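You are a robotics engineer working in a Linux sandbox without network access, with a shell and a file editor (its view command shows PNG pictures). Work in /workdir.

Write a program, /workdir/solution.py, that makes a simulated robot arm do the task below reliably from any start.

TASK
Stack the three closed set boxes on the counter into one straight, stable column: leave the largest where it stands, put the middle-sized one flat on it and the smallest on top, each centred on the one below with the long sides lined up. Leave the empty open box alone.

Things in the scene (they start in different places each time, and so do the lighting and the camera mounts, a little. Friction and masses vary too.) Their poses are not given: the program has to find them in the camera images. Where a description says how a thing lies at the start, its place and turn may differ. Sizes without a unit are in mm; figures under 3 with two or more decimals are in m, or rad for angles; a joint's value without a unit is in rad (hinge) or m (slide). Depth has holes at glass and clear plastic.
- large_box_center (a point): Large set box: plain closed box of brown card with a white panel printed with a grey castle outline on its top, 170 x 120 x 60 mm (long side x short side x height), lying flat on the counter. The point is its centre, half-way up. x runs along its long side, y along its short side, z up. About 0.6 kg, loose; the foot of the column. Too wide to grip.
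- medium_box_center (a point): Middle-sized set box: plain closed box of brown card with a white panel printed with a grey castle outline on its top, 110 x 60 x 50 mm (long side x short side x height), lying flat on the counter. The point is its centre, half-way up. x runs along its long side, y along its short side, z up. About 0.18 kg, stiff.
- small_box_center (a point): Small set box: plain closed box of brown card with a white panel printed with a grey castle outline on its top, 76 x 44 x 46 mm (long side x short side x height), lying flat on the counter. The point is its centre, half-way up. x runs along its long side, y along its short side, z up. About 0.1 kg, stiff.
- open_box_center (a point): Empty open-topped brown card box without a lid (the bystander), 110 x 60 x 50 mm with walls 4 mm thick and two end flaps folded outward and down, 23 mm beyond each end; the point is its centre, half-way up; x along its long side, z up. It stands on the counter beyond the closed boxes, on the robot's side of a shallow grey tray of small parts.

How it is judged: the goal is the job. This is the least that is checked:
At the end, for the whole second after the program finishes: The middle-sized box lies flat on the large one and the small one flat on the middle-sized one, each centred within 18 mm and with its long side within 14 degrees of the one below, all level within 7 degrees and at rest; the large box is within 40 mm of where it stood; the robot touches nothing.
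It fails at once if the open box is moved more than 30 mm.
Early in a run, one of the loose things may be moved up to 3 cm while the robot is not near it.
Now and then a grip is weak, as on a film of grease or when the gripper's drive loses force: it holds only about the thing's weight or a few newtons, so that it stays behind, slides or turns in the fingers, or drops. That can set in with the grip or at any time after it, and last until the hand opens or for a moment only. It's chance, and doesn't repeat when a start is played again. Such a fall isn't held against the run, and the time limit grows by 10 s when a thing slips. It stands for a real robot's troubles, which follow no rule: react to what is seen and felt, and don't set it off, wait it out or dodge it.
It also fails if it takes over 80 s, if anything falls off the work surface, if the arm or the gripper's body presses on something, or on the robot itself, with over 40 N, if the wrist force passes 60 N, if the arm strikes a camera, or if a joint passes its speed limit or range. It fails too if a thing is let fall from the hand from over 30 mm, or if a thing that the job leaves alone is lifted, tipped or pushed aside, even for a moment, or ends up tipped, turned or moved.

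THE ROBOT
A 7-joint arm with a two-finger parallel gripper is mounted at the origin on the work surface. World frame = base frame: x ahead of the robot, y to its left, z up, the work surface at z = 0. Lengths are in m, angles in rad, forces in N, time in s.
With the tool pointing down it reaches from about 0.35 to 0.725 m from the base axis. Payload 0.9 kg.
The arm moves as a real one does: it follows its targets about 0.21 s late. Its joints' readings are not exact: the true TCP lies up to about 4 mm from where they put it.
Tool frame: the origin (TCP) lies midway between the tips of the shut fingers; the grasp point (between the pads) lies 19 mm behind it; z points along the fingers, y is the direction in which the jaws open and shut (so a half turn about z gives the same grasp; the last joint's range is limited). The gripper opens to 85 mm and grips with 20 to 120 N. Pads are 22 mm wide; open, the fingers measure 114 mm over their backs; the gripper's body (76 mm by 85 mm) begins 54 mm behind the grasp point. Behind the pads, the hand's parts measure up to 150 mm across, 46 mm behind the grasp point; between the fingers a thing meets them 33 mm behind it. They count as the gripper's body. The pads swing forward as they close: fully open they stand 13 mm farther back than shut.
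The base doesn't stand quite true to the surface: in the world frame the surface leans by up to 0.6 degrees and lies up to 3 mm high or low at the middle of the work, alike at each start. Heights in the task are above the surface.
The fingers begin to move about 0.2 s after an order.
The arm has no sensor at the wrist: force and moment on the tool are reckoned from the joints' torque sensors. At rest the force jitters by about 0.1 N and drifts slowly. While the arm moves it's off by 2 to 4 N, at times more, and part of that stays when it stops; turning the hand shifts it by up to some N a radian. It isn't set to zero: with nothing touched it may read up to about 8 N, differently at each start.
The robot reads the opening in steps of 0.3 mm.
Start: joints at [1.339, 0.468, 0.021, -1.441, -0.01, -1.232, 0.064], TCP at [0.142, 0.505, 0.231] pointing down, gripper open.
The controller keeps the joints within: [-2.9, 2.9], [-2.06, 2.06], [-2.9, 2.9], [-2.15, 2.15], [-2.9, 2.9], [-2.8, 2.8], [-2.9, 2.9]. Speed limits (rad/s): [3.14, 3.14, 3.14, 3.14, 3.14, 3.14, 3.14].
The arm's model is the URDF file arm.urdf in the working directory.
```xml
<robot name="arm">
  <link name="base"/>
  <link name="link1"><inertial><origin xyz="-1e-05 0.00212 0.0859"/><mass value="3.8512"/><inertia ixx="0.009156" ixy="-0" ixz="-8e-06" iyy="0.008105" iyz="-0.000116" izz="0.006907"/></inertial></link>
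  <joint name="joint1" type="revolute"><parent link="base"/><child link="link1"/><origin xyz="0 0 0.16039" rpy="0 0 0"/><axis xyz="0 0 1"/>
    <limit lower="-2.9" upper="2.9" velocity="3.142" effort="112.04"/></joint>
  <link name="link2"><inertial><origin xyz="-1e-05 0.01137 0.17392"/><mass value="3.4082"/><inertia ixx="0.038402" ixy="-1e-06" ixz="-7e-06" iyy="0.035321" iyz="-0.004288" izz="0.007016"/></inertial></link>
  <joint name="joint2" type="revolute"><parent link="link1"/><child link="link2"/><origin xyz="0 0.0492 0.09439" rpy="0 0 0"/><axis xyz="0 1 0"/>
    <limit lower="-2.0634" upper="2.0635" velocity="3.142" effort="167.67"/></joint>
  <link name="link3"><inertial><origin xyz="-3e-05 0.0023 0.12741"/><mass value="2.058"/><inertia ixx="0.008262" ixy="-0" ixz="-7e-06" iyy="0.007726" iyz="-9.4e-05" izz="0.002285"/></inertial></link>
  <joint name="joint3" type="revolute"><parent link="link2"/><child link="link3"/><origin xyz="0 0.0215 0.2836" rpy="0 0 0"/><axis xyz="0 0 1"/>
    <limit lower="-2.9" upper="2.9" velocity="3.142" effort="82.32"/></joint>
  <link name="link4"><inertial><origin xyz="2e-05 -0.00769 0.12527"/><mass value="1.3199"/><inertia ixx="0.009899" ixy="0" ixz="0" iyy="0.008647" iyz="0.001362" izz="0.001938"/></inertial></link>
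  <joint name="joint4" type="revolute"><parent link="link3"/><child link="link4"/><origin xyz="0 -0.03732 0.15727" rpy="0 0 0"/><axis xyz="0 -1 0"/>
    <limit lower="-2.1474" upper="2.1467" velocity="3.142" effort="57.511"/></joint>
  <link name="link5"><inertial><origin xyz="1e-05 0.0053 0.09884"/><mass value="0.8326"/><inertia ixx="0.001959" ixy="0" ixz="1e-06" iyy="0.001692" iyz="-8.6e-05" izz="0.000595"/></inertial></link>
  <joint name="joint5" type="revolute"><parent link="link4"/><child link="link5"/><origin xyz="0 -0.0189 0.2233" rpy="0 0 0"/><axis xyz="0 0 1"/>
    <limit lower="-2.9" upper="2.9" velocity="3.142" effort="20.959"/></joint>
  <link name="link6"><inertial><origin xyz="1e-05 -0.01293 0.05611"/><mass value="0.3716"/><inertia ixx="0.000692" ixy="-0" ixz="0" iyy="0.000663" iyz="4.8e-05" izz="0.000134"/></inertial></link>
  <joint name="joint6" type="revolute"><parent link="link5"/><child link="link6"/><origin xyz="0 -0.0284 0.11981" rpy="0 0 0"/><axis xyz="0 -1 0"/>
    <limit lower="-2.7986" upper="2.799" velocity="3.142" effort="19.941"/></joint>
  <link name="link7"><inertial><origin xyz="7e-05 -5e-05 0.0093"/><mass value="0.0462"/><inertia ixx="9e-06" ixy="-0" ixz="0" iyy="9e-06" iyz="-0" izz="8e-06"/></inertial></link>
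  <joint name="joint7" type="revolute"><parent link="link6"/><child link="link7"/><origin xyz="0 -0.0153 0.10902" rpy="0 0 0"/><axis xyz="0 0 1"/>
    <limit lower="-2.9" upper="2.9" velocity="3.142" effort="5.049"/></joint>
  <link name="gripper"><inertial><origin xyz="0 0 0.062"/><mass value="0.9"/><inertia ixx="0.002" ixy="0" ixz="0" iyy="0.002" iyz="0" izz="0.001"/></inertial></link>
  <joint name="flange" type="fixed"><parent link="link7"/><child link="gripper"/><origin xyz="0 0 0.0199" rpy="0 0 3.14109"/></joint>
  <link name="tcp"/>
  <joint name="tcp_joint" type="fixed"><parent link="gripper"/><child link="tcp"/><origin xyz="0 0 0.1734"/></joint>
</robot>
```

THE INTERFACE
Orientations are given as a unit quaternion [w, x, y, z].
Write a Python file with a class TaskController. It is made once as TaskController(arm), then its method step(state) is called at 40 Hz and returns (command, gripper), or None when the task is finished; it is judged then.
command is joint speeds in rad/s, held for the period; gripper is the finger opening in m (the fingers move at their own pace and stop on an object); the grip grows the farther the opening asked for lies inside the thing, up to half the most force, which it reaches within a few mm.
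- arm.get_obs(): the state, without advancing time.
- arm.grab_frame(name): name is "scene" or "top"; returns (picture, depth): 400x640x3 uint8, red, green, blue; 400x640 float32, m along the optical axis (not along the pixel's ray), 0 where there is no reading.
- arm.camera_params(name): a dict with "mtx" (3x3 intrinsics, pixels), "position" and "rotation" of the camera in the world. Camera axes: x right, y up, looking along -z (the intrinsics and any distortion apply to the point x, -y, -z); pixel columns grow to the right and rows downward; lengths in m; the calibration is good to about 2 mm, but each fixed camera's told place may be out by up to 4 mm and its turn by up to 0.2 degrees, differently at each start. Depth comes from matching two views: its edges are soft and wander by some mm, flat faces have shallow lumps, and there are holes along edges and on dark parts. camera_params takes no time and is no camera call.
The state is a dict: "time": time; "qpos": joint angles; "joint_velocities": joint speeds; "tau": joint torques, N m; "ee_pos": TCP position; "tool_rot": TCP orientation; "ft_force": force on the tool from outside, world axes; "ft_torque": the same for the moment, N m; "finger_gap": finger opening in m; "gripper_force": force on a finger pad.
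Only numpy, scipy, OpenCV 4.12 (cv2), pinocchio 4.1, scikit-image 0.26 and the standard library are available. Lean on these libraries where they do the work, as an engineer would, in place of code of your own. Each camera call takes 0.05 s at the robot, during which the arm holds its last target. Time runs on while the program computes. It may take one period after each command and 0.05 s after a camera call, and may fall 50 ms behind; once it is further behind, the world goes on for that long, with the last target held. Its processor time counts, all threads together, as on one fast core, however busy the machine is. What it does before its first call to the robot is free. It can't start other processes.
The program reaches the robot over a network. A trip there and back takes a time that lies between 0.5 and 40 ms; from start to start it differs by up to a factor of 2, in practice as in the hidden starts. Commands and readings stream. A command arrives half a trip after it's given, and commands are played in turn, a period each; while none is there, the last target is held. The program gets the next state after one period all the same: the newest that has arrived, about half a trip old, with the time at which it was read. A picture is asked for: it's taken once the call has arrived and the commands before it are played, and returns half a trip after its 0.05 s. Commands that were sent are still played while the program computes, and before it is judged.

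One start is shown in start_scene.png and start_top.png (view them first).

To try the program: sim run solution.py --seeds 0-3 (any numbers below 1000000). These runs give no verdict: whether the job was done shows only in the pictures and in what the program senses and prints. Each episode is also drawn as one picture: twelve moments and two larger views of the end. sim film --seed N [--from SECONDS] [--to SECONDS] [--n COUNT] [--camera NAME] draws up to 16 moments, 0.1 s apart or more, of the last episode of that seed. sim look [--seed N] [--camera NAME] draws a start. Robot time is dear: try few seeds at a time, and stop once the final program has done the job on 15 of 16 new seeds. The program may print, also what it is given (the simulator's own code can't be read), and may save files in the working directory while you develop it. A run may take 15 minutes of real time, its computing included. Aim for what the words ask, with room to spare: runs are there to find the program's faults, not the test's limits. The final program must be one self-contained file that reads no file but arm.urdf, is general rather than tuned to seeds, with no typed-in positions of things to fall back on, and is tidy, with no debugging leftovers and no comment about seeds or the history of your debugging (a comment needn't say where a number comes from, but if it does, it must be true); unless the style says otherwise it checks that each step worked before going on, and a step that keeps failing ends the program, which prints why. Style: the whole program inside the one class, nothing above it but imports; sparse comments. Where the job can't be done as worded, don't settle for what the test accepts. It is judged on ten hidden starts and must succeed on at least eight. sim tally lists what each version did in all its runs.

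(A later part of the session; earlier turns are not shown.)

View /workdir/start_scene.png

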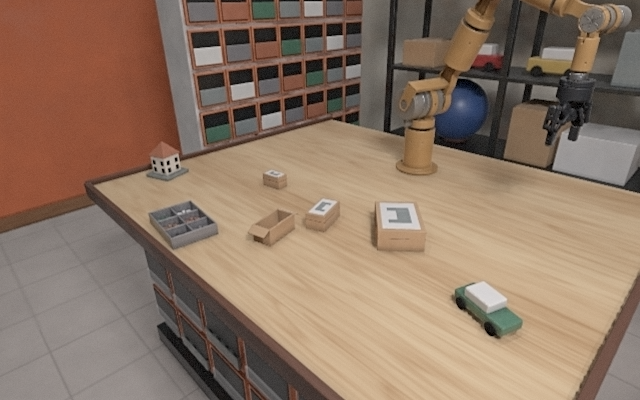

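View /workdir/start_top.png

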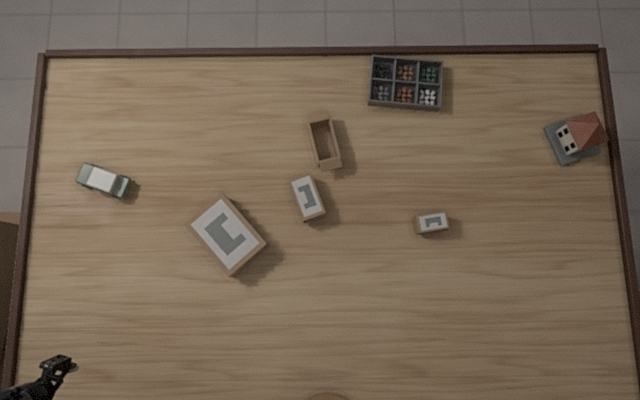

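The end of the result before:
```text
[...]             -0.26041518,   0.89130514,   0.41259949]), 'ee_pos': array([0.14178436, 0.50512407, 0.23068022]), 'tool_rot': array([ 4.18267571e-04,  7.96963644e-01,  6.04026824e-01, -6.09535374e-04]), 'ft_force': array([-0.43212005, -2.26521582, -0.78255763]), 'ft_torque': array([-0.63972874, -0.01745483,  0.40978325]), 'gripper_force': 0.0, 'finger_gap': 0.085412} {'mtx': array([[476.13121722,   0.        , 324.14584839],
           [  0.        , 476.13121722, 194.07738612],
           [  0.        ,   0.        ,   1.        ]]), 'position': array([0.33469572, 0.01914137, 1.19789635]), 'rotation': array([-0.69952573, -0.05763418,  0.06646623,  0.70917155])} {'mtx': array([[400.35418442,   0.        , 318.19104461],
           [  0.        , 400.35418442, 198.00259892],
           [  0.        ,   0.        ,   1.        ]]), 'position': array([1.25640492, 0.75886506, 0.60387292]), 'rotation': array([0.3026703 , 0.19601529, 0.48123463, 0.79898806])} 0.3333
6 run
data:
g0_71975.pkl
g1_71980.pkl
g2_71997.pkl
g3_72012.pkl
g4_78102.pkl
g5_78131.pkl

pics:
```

```bash
cd /workdir; ls -R run; cat > dev/view.py <<'E'
import pickle,glob,numpy as np,cv2
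from scipy.spatial.transform import Rotation as R
def cloud(dep,p):
    K=p['mtx'];v,u=np.mgrid[:400,:640]
    P=np.stack([(u-K[0,2])/K[0,0]*dep,-(v-K[1,2])/K[1,1]*dep,-dep],-1)
    return P@R.from_quat(p['rotation'],scalar_first=True).as_matrix().T+p['position']
if __name__=='__main__':
  rows=[]
  for f in sorted(glob.glob('data/g*.pkl')):
    d=pickle.load(open(f,'rb'))
    im,dep=d['top'][0];P=cloud(dep,d['top_p'])
    h=cv2.applyColorMap(np.clip((P[...,2]+.01)/.08*255,0,255).astype('u1'),cv2.COLORMAP_TURBO);h[dep==0]=0
    rows.append(np.hstack([im[...,::-1],h])[30:330])
    print(np.std((d['top'][0][1]-d['top'][1][1])[150:300,100:500]),np.median(abs((d['top'][0][1]-d['top'][1][1])[150:300,100:500])))
  cv2.imwrite('pics/a.png',np.vstack(rows))
  d=pickle.load(open(sorted(glob.glob('data/g*.pkl'))[0],'rb'))
  out=[]
  for n,sl in(('top',np.s_[100:290,170:470]),('scene',np.s_[120:310,180:480])):
    im,dep=d[n][0];P=cloud(dep,d[n+'_p'])
    h=cv2.applyColorMap(np.clip((P[...,2]+.01)/.08*255,0,255).astype('u1'),cv2.COLORMAP_TURBO);h[dep==0]=0
    out.append(cv2.resize(np.hstack([im[...,::-1][sl],h[sl]]),None,fx=3,fy=3,interpolation=cv2.INTER_NEAREST))
  cv2.imwrite('pics/b.png',np.vstack(out))
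E
python3 dev/view.py
```

View /workdir/pics/a.png

View /workdir/pics/b.png

```text
0.1267129 0.002499938
0.12657237 0.002490759
0.12902768 0.0024873614
0.13071807 0.0024280548
0.13408211 0.0025203228
0.13275743 0.00250566
ls: cannot access 'run': No such file or directory
```

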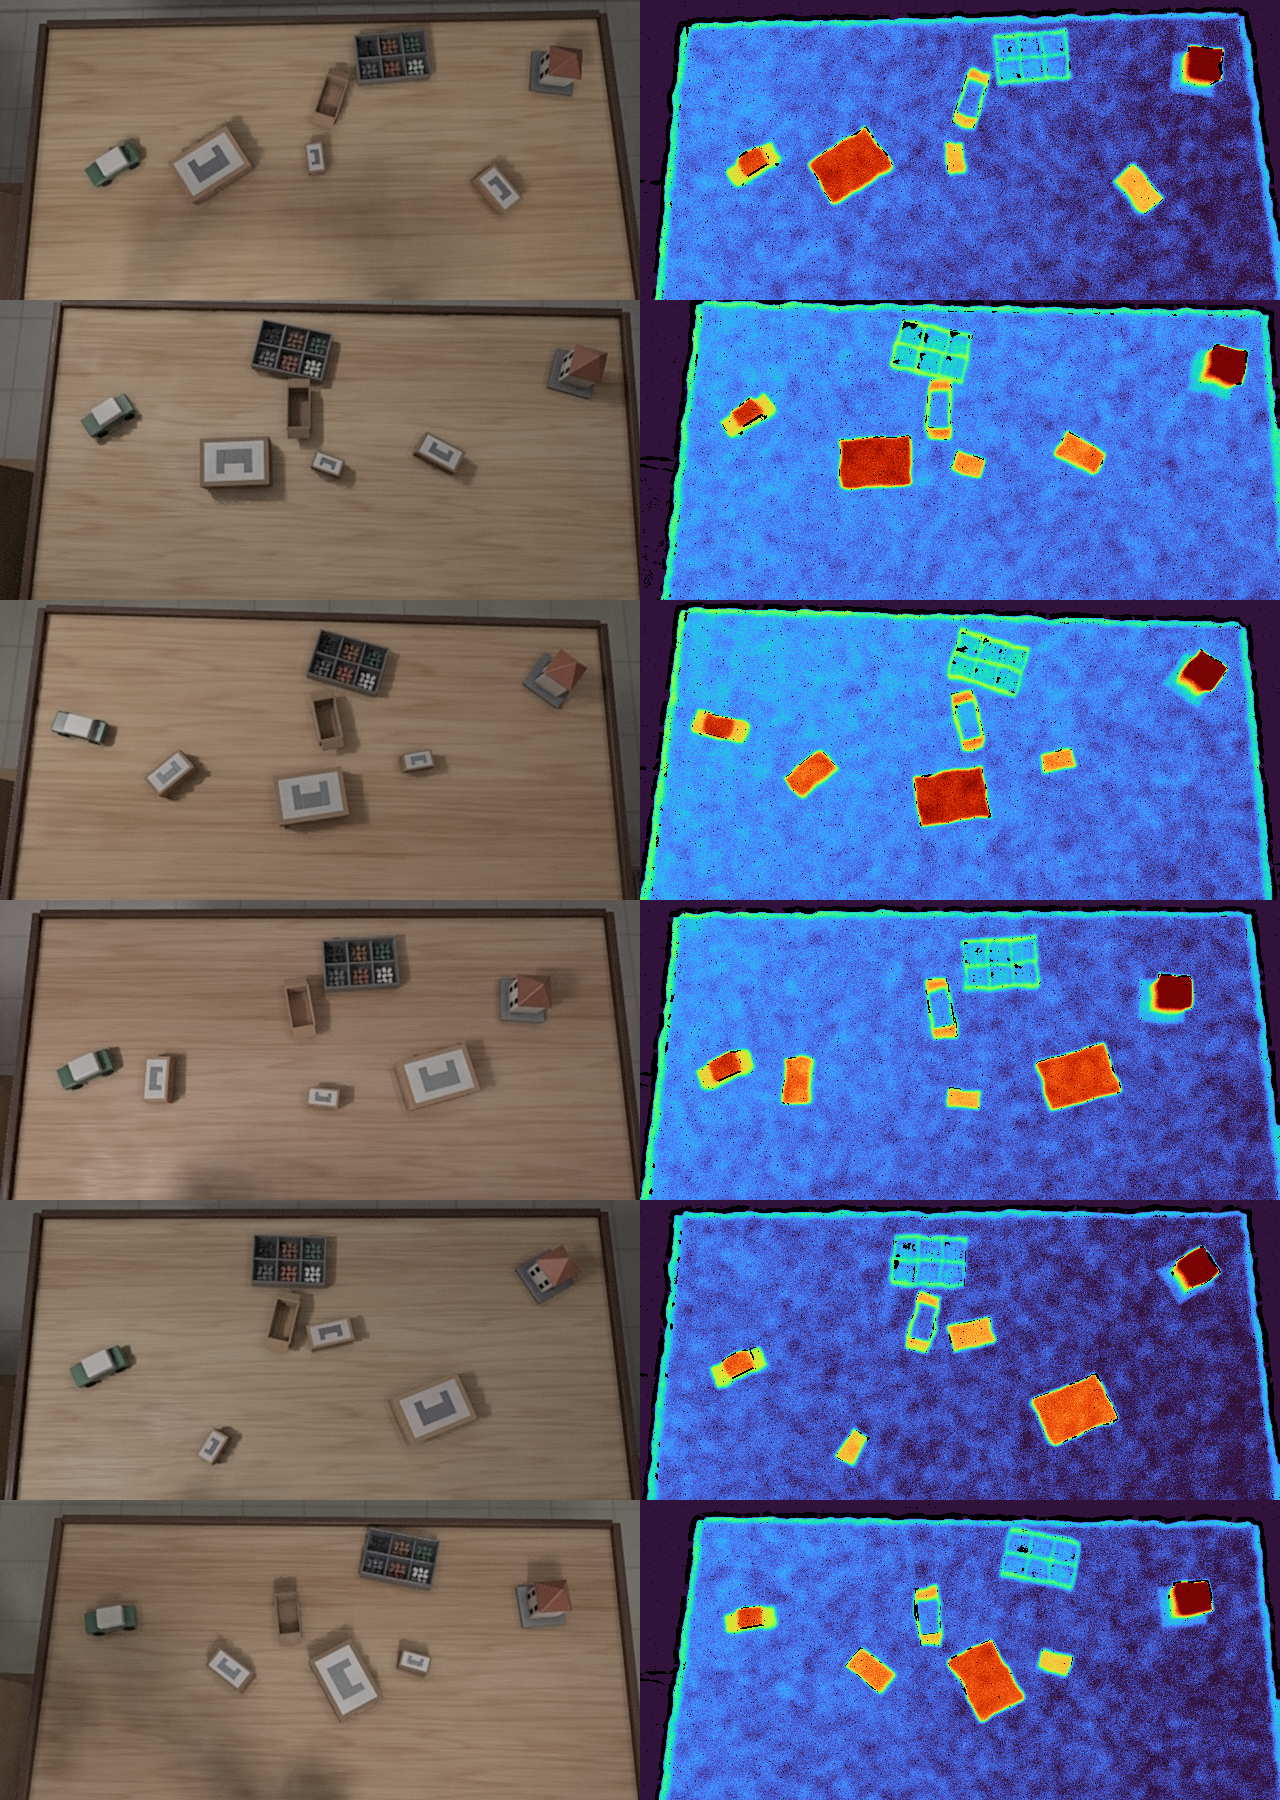

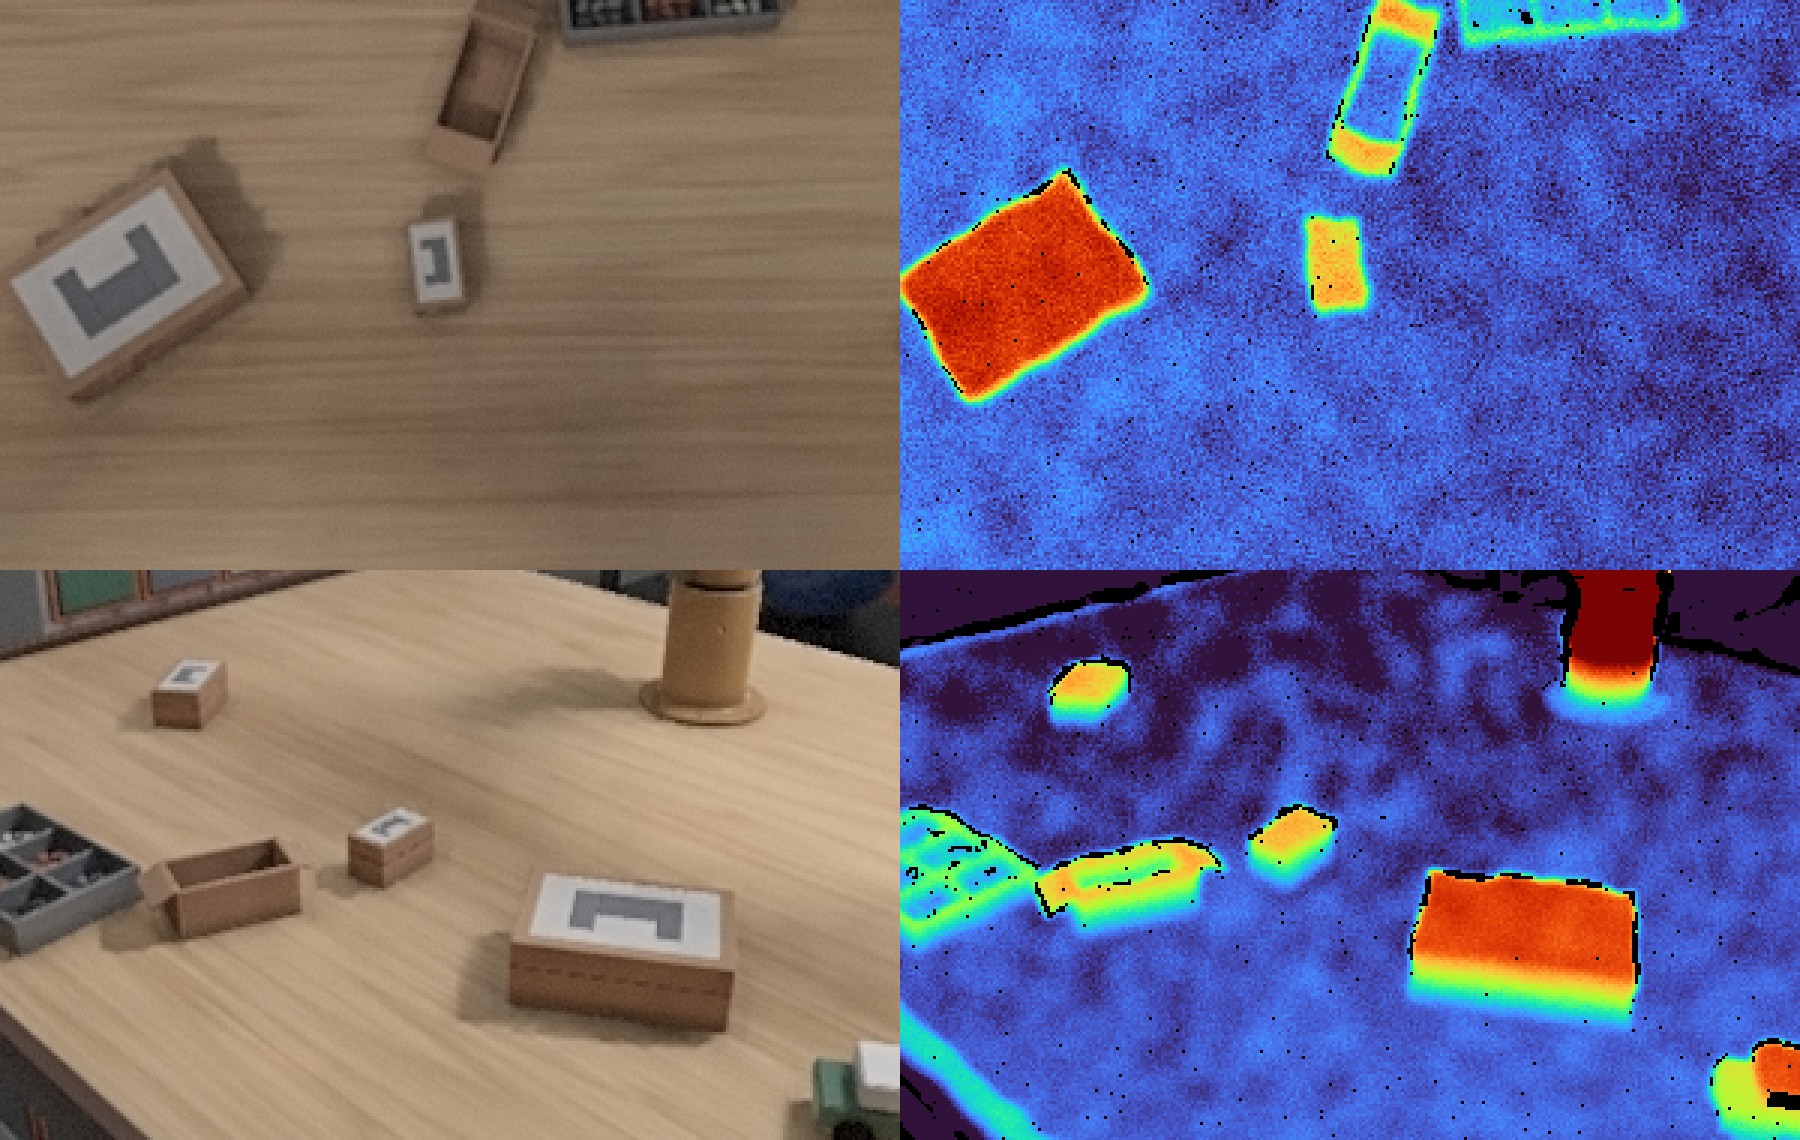

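```bash
cd /workdir; cat > dev/meas.py <<'E'
import sys;sys.path.insert(0,'dev')
from view import *
from scipy import ndimage as ni, optimize as op
np.set_printoptions(precision=4,suppress=True,linewidth=150)
def plane(P,dep):
    Q=P[::4,::4][dep[::4,::4]>0];Q=Q[(abs(Q[:,2])<.02)&(Q[:,0]>.2)&(Q[:,0]<.8)&(abs(Q[:,1])<.5)]
    for t in(.02,.008,.006):
        A=np.c_[Q[:,:2],np.ones(len(Q))];c=np.linalg.lstsq(A,Q[:,2],rcond=None)[0];Q=Q[abs(A@c-Q[:,2])<t]
    return c
def proj(X,p):
    c=(X-p['position'])@R.from_quat(p['rotation'],scalar_first=True).as_matrix();K=p['mtx']
    return np.stack([K[1,2]+K[1,1]*c[...,1]/c[...,2],K[0,2]-K[0,0]*c[...,0]/c[...,2]])
pat=[]
for f in sorted(glob.glob('data/g*.pkl')):
    d=pickle.load(open(f,'rb'));V={}
    for n in('top','scene'):
        im,dep=d[n][0];P=cloud(dep,d[n+'_p']);c=plane(P,dep);h=P[...,2]-P[...,:2]@c[:2]-c[2]
        im=im.astype('f4');t=(abs(h)<.005)&(dep>0);k=np.median(im[t][:,2]/im[t][:,0]);W=im[...,2]-k*im[...,0]
        V[n]=(im,P,c,h,W,k);print(n,c,c@[.55,0,1],k)
    im,P,c,h,W,k=V['top']
    m=(W/(im[...,0]+5)>.16)&(h>.03)&(h<.08)&(P[...,0]<.75)&(P[...,0]>.25)
    L,n=ni.label(ni.binary_fill_holes(m));row=[]
    for i in range(1,n+1):
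        s=L==i
        if s.sum()<150:continue
        (x,y),(a,b),an=cv2.minAreaRect(P[s][:,:2].astype('f4'));an=np.radians(an)
        if a<b:a,b,an=b,a,an+np.pi/2
        hh=np.median(h[s]);H=.06 if a>.12 else .05 if a>.085 else .046
        res=[]
        for nme in V:
            def sc(v):
                x,y,an,a,b=v;t=np.linspace(-.8,.8,20);o=np.ones(20);r=0
                for sg,dd in((1,-.002),(-1,.002)):
                    u=np.r_[t*a/2,t*a/2,o*(a/2+dd),-o*(a/2+dd)];w=np.r_[o*(b/2+dd),-o*(b/2+dd),t*b/2,t*b/2]
                    X=np.c_[x+u*np.cos(an)-w*np.sin(an),y+u*np.sin(an)+w*np.cos(an)];cc=V[nme][2]
                    r+=sg*ni.map_coordinates(V[nme][4],proj(np.c_[X,X@cc[:2]+cc[2]+H],d[nme+'_p']),order=1).mean()
                return -r
            v0=np.array([x,y,an,a,b]) if not res else res[0]
            r=op.minimize(sc,v0,method='Nelder-Mead',options=dict(initial_simplex=v0+np.r_[np.zeros((1,5)),np.diag([.005,.005,.05,.002,.002])],xatol=1e-5));res.append(r.x)
        Lb,_=ni.label(h>hh*.75);sb=Lb==np.bincount(Lb[s]).argmax();cb=P[sb][:,:2].mean(0)
        print('  ',res[0],'h %.4f'%hh,'scene-top',(res[1]-res[0])*[1e3,1e3,57,1e3,1e3],'blob',(cb-res[0][:2])*1e3,'rgb',np.percentile(im[s],75,axis=0))
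        x,y,an=res[0][:3];u,w=np.mgrid[-.1:.1:.001,-.1:.1:.001];X=np.stack([x+u*np.cos(an)-w*np.sin(an),y+u*np.sin(an)+w*np.cos(an)],-1)
        for nme in V:
            cc=V[nme][2];row.append(ni.map_coordinates(V[nme][4],proj(np.dstack([X,X@cc[:2]+cc[2]+H]),d[nme+'_p']),order=1))
    pat.append(np.hstack((row+[np.zeros((200,200))]*10)[:10]))
cv2.imwrite('pics/a.png',np.clip(np.vstack(pat)*2.5+50,0,255).astype('u1'))
E
python3 dev/meas.py
```

View /workdir/pics/a.png

```text
top [ 0.0015  0.0078 -0.0026] -0.0018027604511037382 0.6837607
scene [ 0.0051  0.0058 -0.0064] -0.0036343475529556483 nan
   [0.4196 0.2034 0.5754 0.4162 0.1574] h 0.0601 scene-top [0. 0. 0. 0. 0.] blob [122.5431  83.8429] rgb [150. 145. 143.]
   [0.4729 0.2957 1.3032 0.6386 0.1173] h 0.0485 scene-top [0. 0. 0. 0. 0.] blob [ 63.7034 179.5305] rgb [162. 158. 156.]
   [0.4555 0.0207 0.1207 0.2803 0.0348] h 0.0443 scene-top [0. 0. 0. 0. 0.] blob [102.5046  13.3485] rgb [149. 143. 139.]
   [ 0.3694 -0.2257  2.1545  0.4785  0.0925] h 0.0492 scene-top [0. 0. 0. 0. 0.] blob [ 104.8307 -188.4806] rgb [144. 139. 136.]
top [0.0031 0.0028 0.0008] 0.002521599991484251 0.6929134
scene [ 0.0047  0.0053 -0.005 ] -0.002427193118041184 nan
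   [0.5395 0.3109 1.2265 0.6935 0.1201] h 0.0457 scene-top [0. 0. 0. 0. 0.] blob [ 71.8395 197.4301] rgb [166.25 164.   161.  ]
   [ 0.4314 -0.1544  2.4439  0.3806  0.1   ] h 0.0495 scene-top [0. 0. 0. 0. 0.] blob [126.4828 -97.305 ] rgb [141. 138. 135.]
   [0.4933 0.1366 1.2294 0.3818 0.1408] h 0.0600 scene-top [0. 0. 0. 0. 0.] blob [ 30.9667 104.656 ] rgb [155. 153. 150.]
   [0.4491 0.0461 2.8174 0.2046 0.0667] h 0.0454 scene-top [0. 0. 0. 0. 0.] blob [ 72.9229 -28.7582] rgb [152. 148. 145.]
top [0.0055 0.005  0.0003] 0.0033637128300546726 0.68085104
scene [ 0.002   0.0076 -0.005 ] -0.003911101515258136 nan
   [0.5178 0.3467 1.1518 0.74   0.0604] h 0.0479 scene-top [0. 0. 0. 0. 0.] blob [103.0979 238.0455] rgb [183. 178. 177.]
   [ 0.4648 -0.1014  2.1837  0.3813  0.0555] h 0.0462 scene-top [0. 0. 0. 0. 0.] blob [  92.1949 -125.0021] rgb [140. 135. 131.]
   [0.4127 0.2205 1.0033 0.4406 0.1001] h 0.0490 scene-top [0. 0. 0. 0. 0.] blob [104.3421 151.766 ] rgb [163. 159. 155.]
   [0.4281 0.0264 0.1736 0.1811 0.1462] h 0.0602 scene-top [0. 0. 0. 0. 0.] blob [35.9842  4.4067] rgb [144. 140. 137.]
top [ 0.0048  0.0061 -0.0024] 0.0002223787320302299 0.6891892
scene [ 0.0007  0.0067 -0.0001] 0.00027269425540236015 0.7119565
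   [ 0.6842 -0.4631  0.6661  0.0972  0.0419] h 0.0424 scene-top [ -6.0613 -26.1622  19.8243  -0.7135 -33.6649] blob [ 12.2383 -19.3432] rgb [138. 131. 125.]
   [ 0.4779 -0.1516  1.8457  0.4026  0.106 ] h 0.0596 scene-top [ 3.2766 -1.7164 -2.4959  1.1978  2.0192] blob [  32.6586 -114.5326] rgb [157. 153. 150.]
   [0.4893 0.3121 1.4562 0.68   0.1017] h 0.0504 scene-top [15.272  11.9622 -1.2453 -3.6451 -3.0305] blob [ 34.0113 203.7925] rgb [171. 167. 164.]
   [0.446  0.2003 1.2121 0.479  0.1015] h 0.0495 scene-top [ 34.6748  -3.4863  12.4505   1.3832 -20.2583] blob [ 60.5743 194.0428] rgb [177. 171. 167.]
   [0.4148 0.0095 3.0489 0.1412 0.0646] h 0.0447 scene-top [15.7019 13.7163  0.4951 -7.8208  2.5704] blob [49.7169 -6.2444] rgb [168. 162. 158.]
top [ 0.0029  0.0052 -0.0057] -0.004083760433960854 0.71428573
scene [0.0013 0.0028 0.0028] 0.0035414654146535738 nan
   [ 0.4904 -0.0383  0.2051  0.3079  0.0931] h 0.0505 scene-top [0. 0. 0. 0. 0.] blob [117.5686  24.7658] rgb [150.  141.  138.5]
   [0.4732 0.294  1.4676 0.6386 0.1106] h 0.0468 scene-top [0. 0. 0. 0. 0.] blob [ 48.6845 207.5887] rgb [167. 164. 163.]
   [ 0.388  -0.1585  1.9448  0.3662  0.0964] h 0.0604 scene-top [0. 0. 0. 0. 0.] blob [ 32.7065 -91.1218] rgb [145. 137. 136.]
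   [0.3445 0.2751 2.59   0.0649 0.0351] h 0.0463 scene-top [0. 0. 0. 0. 0.] blob [-2.6385 -2.5259] rgb [164. 154. 152.]
top [ 0.0027  0.0069 -0.004 ] -0.0025680377516752737 0.68085104
scene [0.0005 0.0051 0.0038] 0.004050443373683989 0.71276593
   [0.5358 0.3053 1.1453 0.7286 0.0989] h 0.0463 scene-top [ 0.1983  5.4235  0.5055  0.9459 -1.7032] blob [ 98.5552 211.3864] rgb [133. 131. 126.]
   [ 0.4605 -0.0446  0.5005  0.2546  0.1235] h 0.0599 scene-top [ 2.5945 -2.9008 -0.536  -6.2894 -3.1539] blob [48.9614 13.6082] rgb [169. 165. 163.]
   [0.4495 0.1367 0.9495 0.3918 0.0486] h 0.0510 scene-top [ 7.5718 13.2567 -2.4723  0.6582 -1.3299] blob [ 81.3666 112.9032] rgb [165. 160. 158.]
   [ 0.4184 -0.1555  2.8345  0.3356  0.0679] h 0.0450 scene-top [ 18.7023  13.0379   3.1457  -0.9249 -18.1332] blob [138.7841 -45.8096] rgb [170. 166. 163.]
/workdir/dev/meas.py:18: RuntimeWarning: invalid value encountered in divide
  im=im.astype('f4');t=(abs(h)<.005)&(dep>0);k=np.median(im[t][:,2]/im[t][:,0]);W=im[...,2]-k*im[...,0]
/workdir/dev/meas.py:18: RuntimeWarning: divide by zero encountered in divide
  im=im.astype('f4');t=(abs(h)<.005)&(dep>0);k=np.median(im[t][:,2]/im[t][:,0]);W=im[...,2]-k*im[...,0]
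/workdir/dev/meas.py:46: RuntimeWarning: invalid value encountered in cast
  cv2.imwrite('pics/a.png',np.clip(np.vstack(pat)*2.5+50,0,255).astype('u1'))
```

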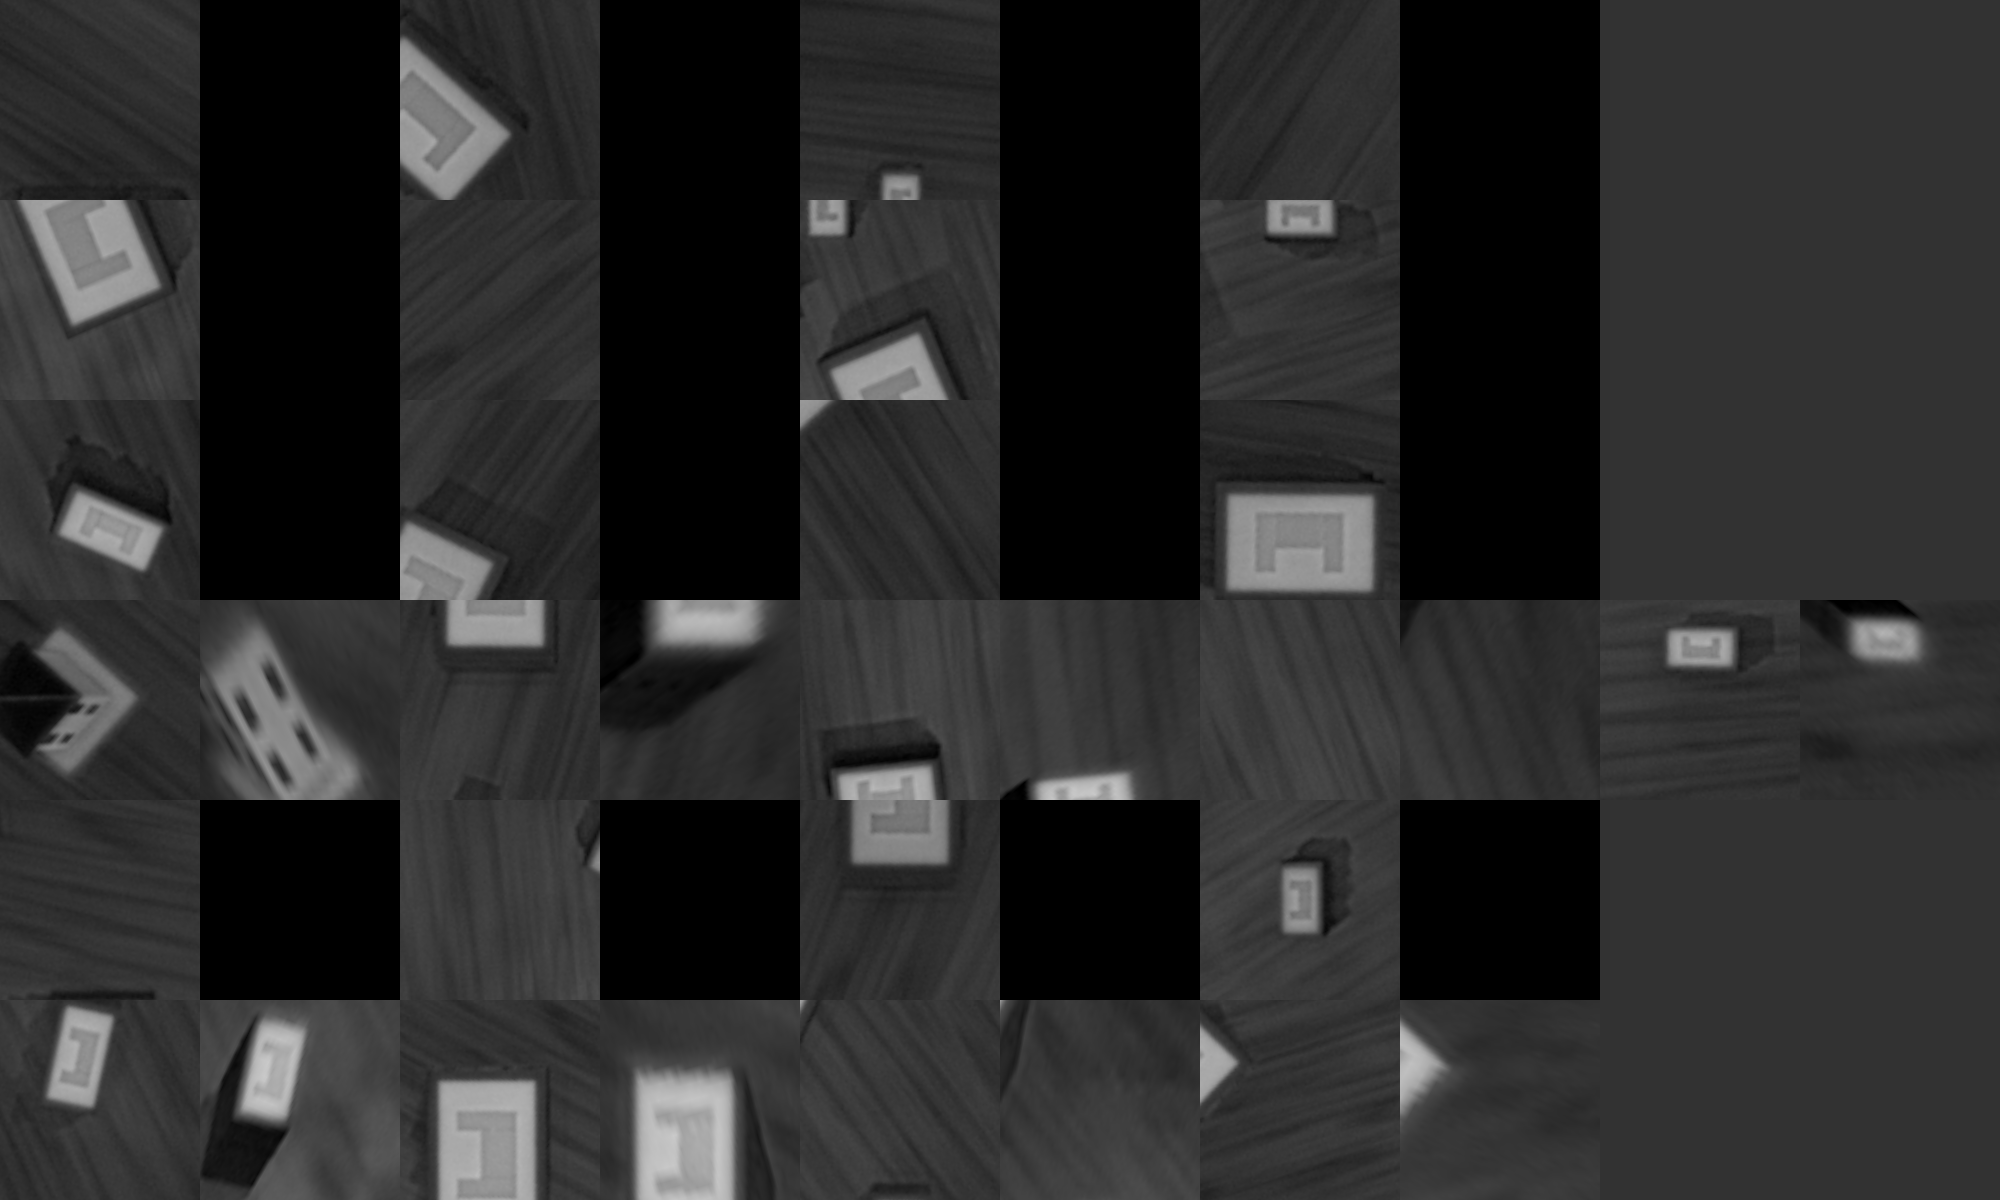

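```bash
cd /workdir; sed -i 's/k=np.median(im\[t\]\[:,2\]\/im\[t\]\[:,0\])/k=np.median(im[t][:,2]\/(im[t][:,0]+1))/; s/s=L==i$/s=(L==i)\&(h<.1)/; s/Lb,_=ni.label(h>hh\*.75)/Lb,_=ni.label((h>hh*.75)\&(h<.1))/' dev/meas.py; python3 dev/meas.py
```

View /workdir/pics/a.png

```text
top [ 0.0015  0.0078 -0.0026] -0.0018027604511037382 0.6785714
scene [ 0.0051  0.0058 -0.0064] -0.0036343475529556483 0.704918
   [0.5509 0.2954 2.1353 0.146  0.096 ] h 0.0601 scene-top [ 1.7867 -9.6728  0.4863  1.0302  2.7746] blob [-4.8883 -3.072 ] rgb [150. 145. 143.]
   [0.5547 0.5367 2.1274 0.1275 0.0604] h 0.0453 scene-top [23.9842  2.8687 -1.9894 -5.4307  1.5214] blob [ 9.0175 -2.579 ] rgb [162. 158. 156.]
   [0.5651 0.0341 0.1123 0.0658 0.0359] h 0.0443 scene-top [  2.9004 -10.138    0.8373   3.7032   1.8662] blob [-1.9587  0.4602] rgb [149. 143. 139.]
   [ 0.4771 -0.4174  0.6308  0.0949  0.0485] h 0.0492 scene-top [  3.6141 -10.9938   0.938    4.246    0.5018] blob [-2.1063  1.2326] rgb [144. 139. 136.]
top [0.0031 0.0028 0.0008] 0.002521599991484251 0.6875
scene [ 0.0047  0.0053 -0.005 ] -0.002427193118041184 0.6926829
   [0.6466 0.581  2.1859 0.1281 0.0453] h 0.0452 scene-top [10.1972  5.2359  1.6934 -4.9144  3.747 ] blob [ 2.2626 -4.2114] rgb [166. 164. 161.]
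   [ 0.566  -0.2582  1.0885  0.095   0.0484] h 0.0495 scene-top [-0.5545 -0.3178 -0.012   1.1769  0.8641] blob [-3.2137  0.4434] rgb [141. 138. 135.]
   [0.5307 0.2493 1.6336 0.1464 0.0967] h 0.0599 scene-top [-2.4803  1.0409 -0.0178  1.7409  2.5782] blob [-3.111  -3.7339] rgb [155. 153. 150.]
   [0.5317 0.0199 1.2381 0.0657 0.0359] h 0.0454 scene-top [-0.5616  0.5146  0.2289  1.7492  0.7993] blob [-3.1874 -2.1932] rgb [152. 148. 145.]
top [0.0055 0.005  0.0003] 0.0033637128300546726 0.6760563
scene [ 0.002   0.0076 -0.005 ] -0.003911101515258136 0.6939891
   [0.6311 0.6044 1.3419 0.1206 0.0475] h 0.0479 scene-top [ 1.507  -8.6688  0.1928 -0.0167  2.1486] blob [2.8727 5.7553] rgb [183. 178. 177.]
   [ 0.5644 -0.2346  1.7579  0.0657  0.0362] h 0.0461 scene-top [-4.0013  6.6339  0.5643 -0.418   4.4992] blob [-0.6304  0.6197] rgb [140. 135. 131.]
   [0.5225 0.382  2.3169 0.0948 0.0482] h 0.0490 scene-top [-5.7141  4.2542 -0.6732 -0.0337  0.8584] blob [-2.5109 -4.1875] rgb [163. 159. 155.]
   [0.47   0.0337 1.7368 0.1463 0.0962] h 0.0602 scene-top [-5.2223  4.1214  0.1645  0.9059  1.3964] blob [-2.9522 -2.6735] rgb [144. 140. 137.]
top [ 0.0048  0.0061 -0.0024] 0.0002223787320302299 0.68421054
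scene [ 0.0007  0.0067 -0.0001] 0.00027269425540236015 0.7081081
   [ 0.6842 -0.4627  0.6143  0.0856  0.0397] h 0.0429 scene-top [ -8.1454 -30.1861  25.8987  16.0847 -30.1403] blob [ 25.8068 -37.8766] rgb [137. 130. 124.]
   [ 0.5169 -0.2736  1.8351  0.1467  0.0966] h 0.0596 scene-top [-11.993   -5.6073   0.8286   2.2979   4.1276] blob [-2.9269  2.0316] rgb [157. 153. 150.]
   [0.54   0.5779 2.0214 0.1278 0.0564] h 0.0501 scene-top [ 4.1209  1.6397 -0.1384 -4.763  -6.4864] blob [5.1945 0.3009] rgb [171. 167. 164.]
   [ 0.5148  0.4071 -0.0131  0.0955  0.048 ] h 0.0495 scene-top [-12.0181  -3.5634   0.1721   1.1216   0.5039] blob [-4.2809 -3.3233] rgb [177. 171. 167.]
   [0.4688 0.0048 1.4685 0.0654 0.0358] h 0.0446 scene-top [-11.0633  -3.7447  -1.2177   1.6865   3.6667] blob [-3.7096 -1.5703] rgb [168. 162. 158.]
top [ 0.0029  0.0052 -0.0057] -0.004083760433960854 0.7089552
scene [0.0013 0.0028 0.0028] 0.0035414654146535738 0.72192514
   [ 0.6203 -0.0121  1.7784  0.0943  0.048 ] h 0.0504 scene-top [ 3.0187 -2.4374  1.2528  0.5196  4.2602] blob [-4.3179 -2.357 ] rgb [150. 141. 138.]
   [0.5399 0.554  2.0339 0.1267 0.0604] h 0.0465 scene-top [23.6718 11.0401  2.4876 -4.4204  7.3905] blob [3.8077 4.7649] rgb [167. 164. 163.]
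   [ 0.428  -0.2606  1.9391  0.1467  0.0963] h 0.0604 scene-top [ 5.3127 -2.8513  0.4214  1.26    4.6005] blob [-4.2198  1.2448] rgb [145. 137. 136.]
   [0.3445 0.2751 2.5903 0.0649 0.0352] h 0.0462 scene-top [ 3.1208 -4.6207  0.9821  6.3539  4.5711] blob [-2.4921  0.5629] rgb [164.  154.  151.5]
top [ 0.0027  0.0069 -0.004 ] -0.0025680377516752737 0.6760563
scene [0.0005 0.0051 0.0038] 0.004050443373683989 0.7089947
   [0.6621 0.5647 1.7715 0.1203 0.062 ] h 0.0459 scene-top [ 3.0044  0.7878 -1.714  -1.0001 -0.9579] blob [ 5.371 10.523] rgb [133. 131. 126.]
   [ 0.5142 -0.0305  0.5022  0.1469  0.0966] h 0.0599 scene-top [-3.404  -4.2818  0.2237  5.1844  1.0258] blob [-1.5834 -0.9566] rgb [169. 165. 163.]
   [0.5383 0.2596 0.9234 0.0954 0.0486] h 0.0510 scene-top [-3.4235 -2.5333  0.8727  1.9694 -0.1385] blob [-3.5088 -5.1779] rgb [165. 160. 158.]
   [ 0.5638 -0.2037  1.2975  0.0659  0.0362] h 0.0450 scene-top [-1.5695 -3.477  -1.1486  5.5548  1.7371] blob [-3.0295 -0.6116] rgb [170. 166. 163.]
```

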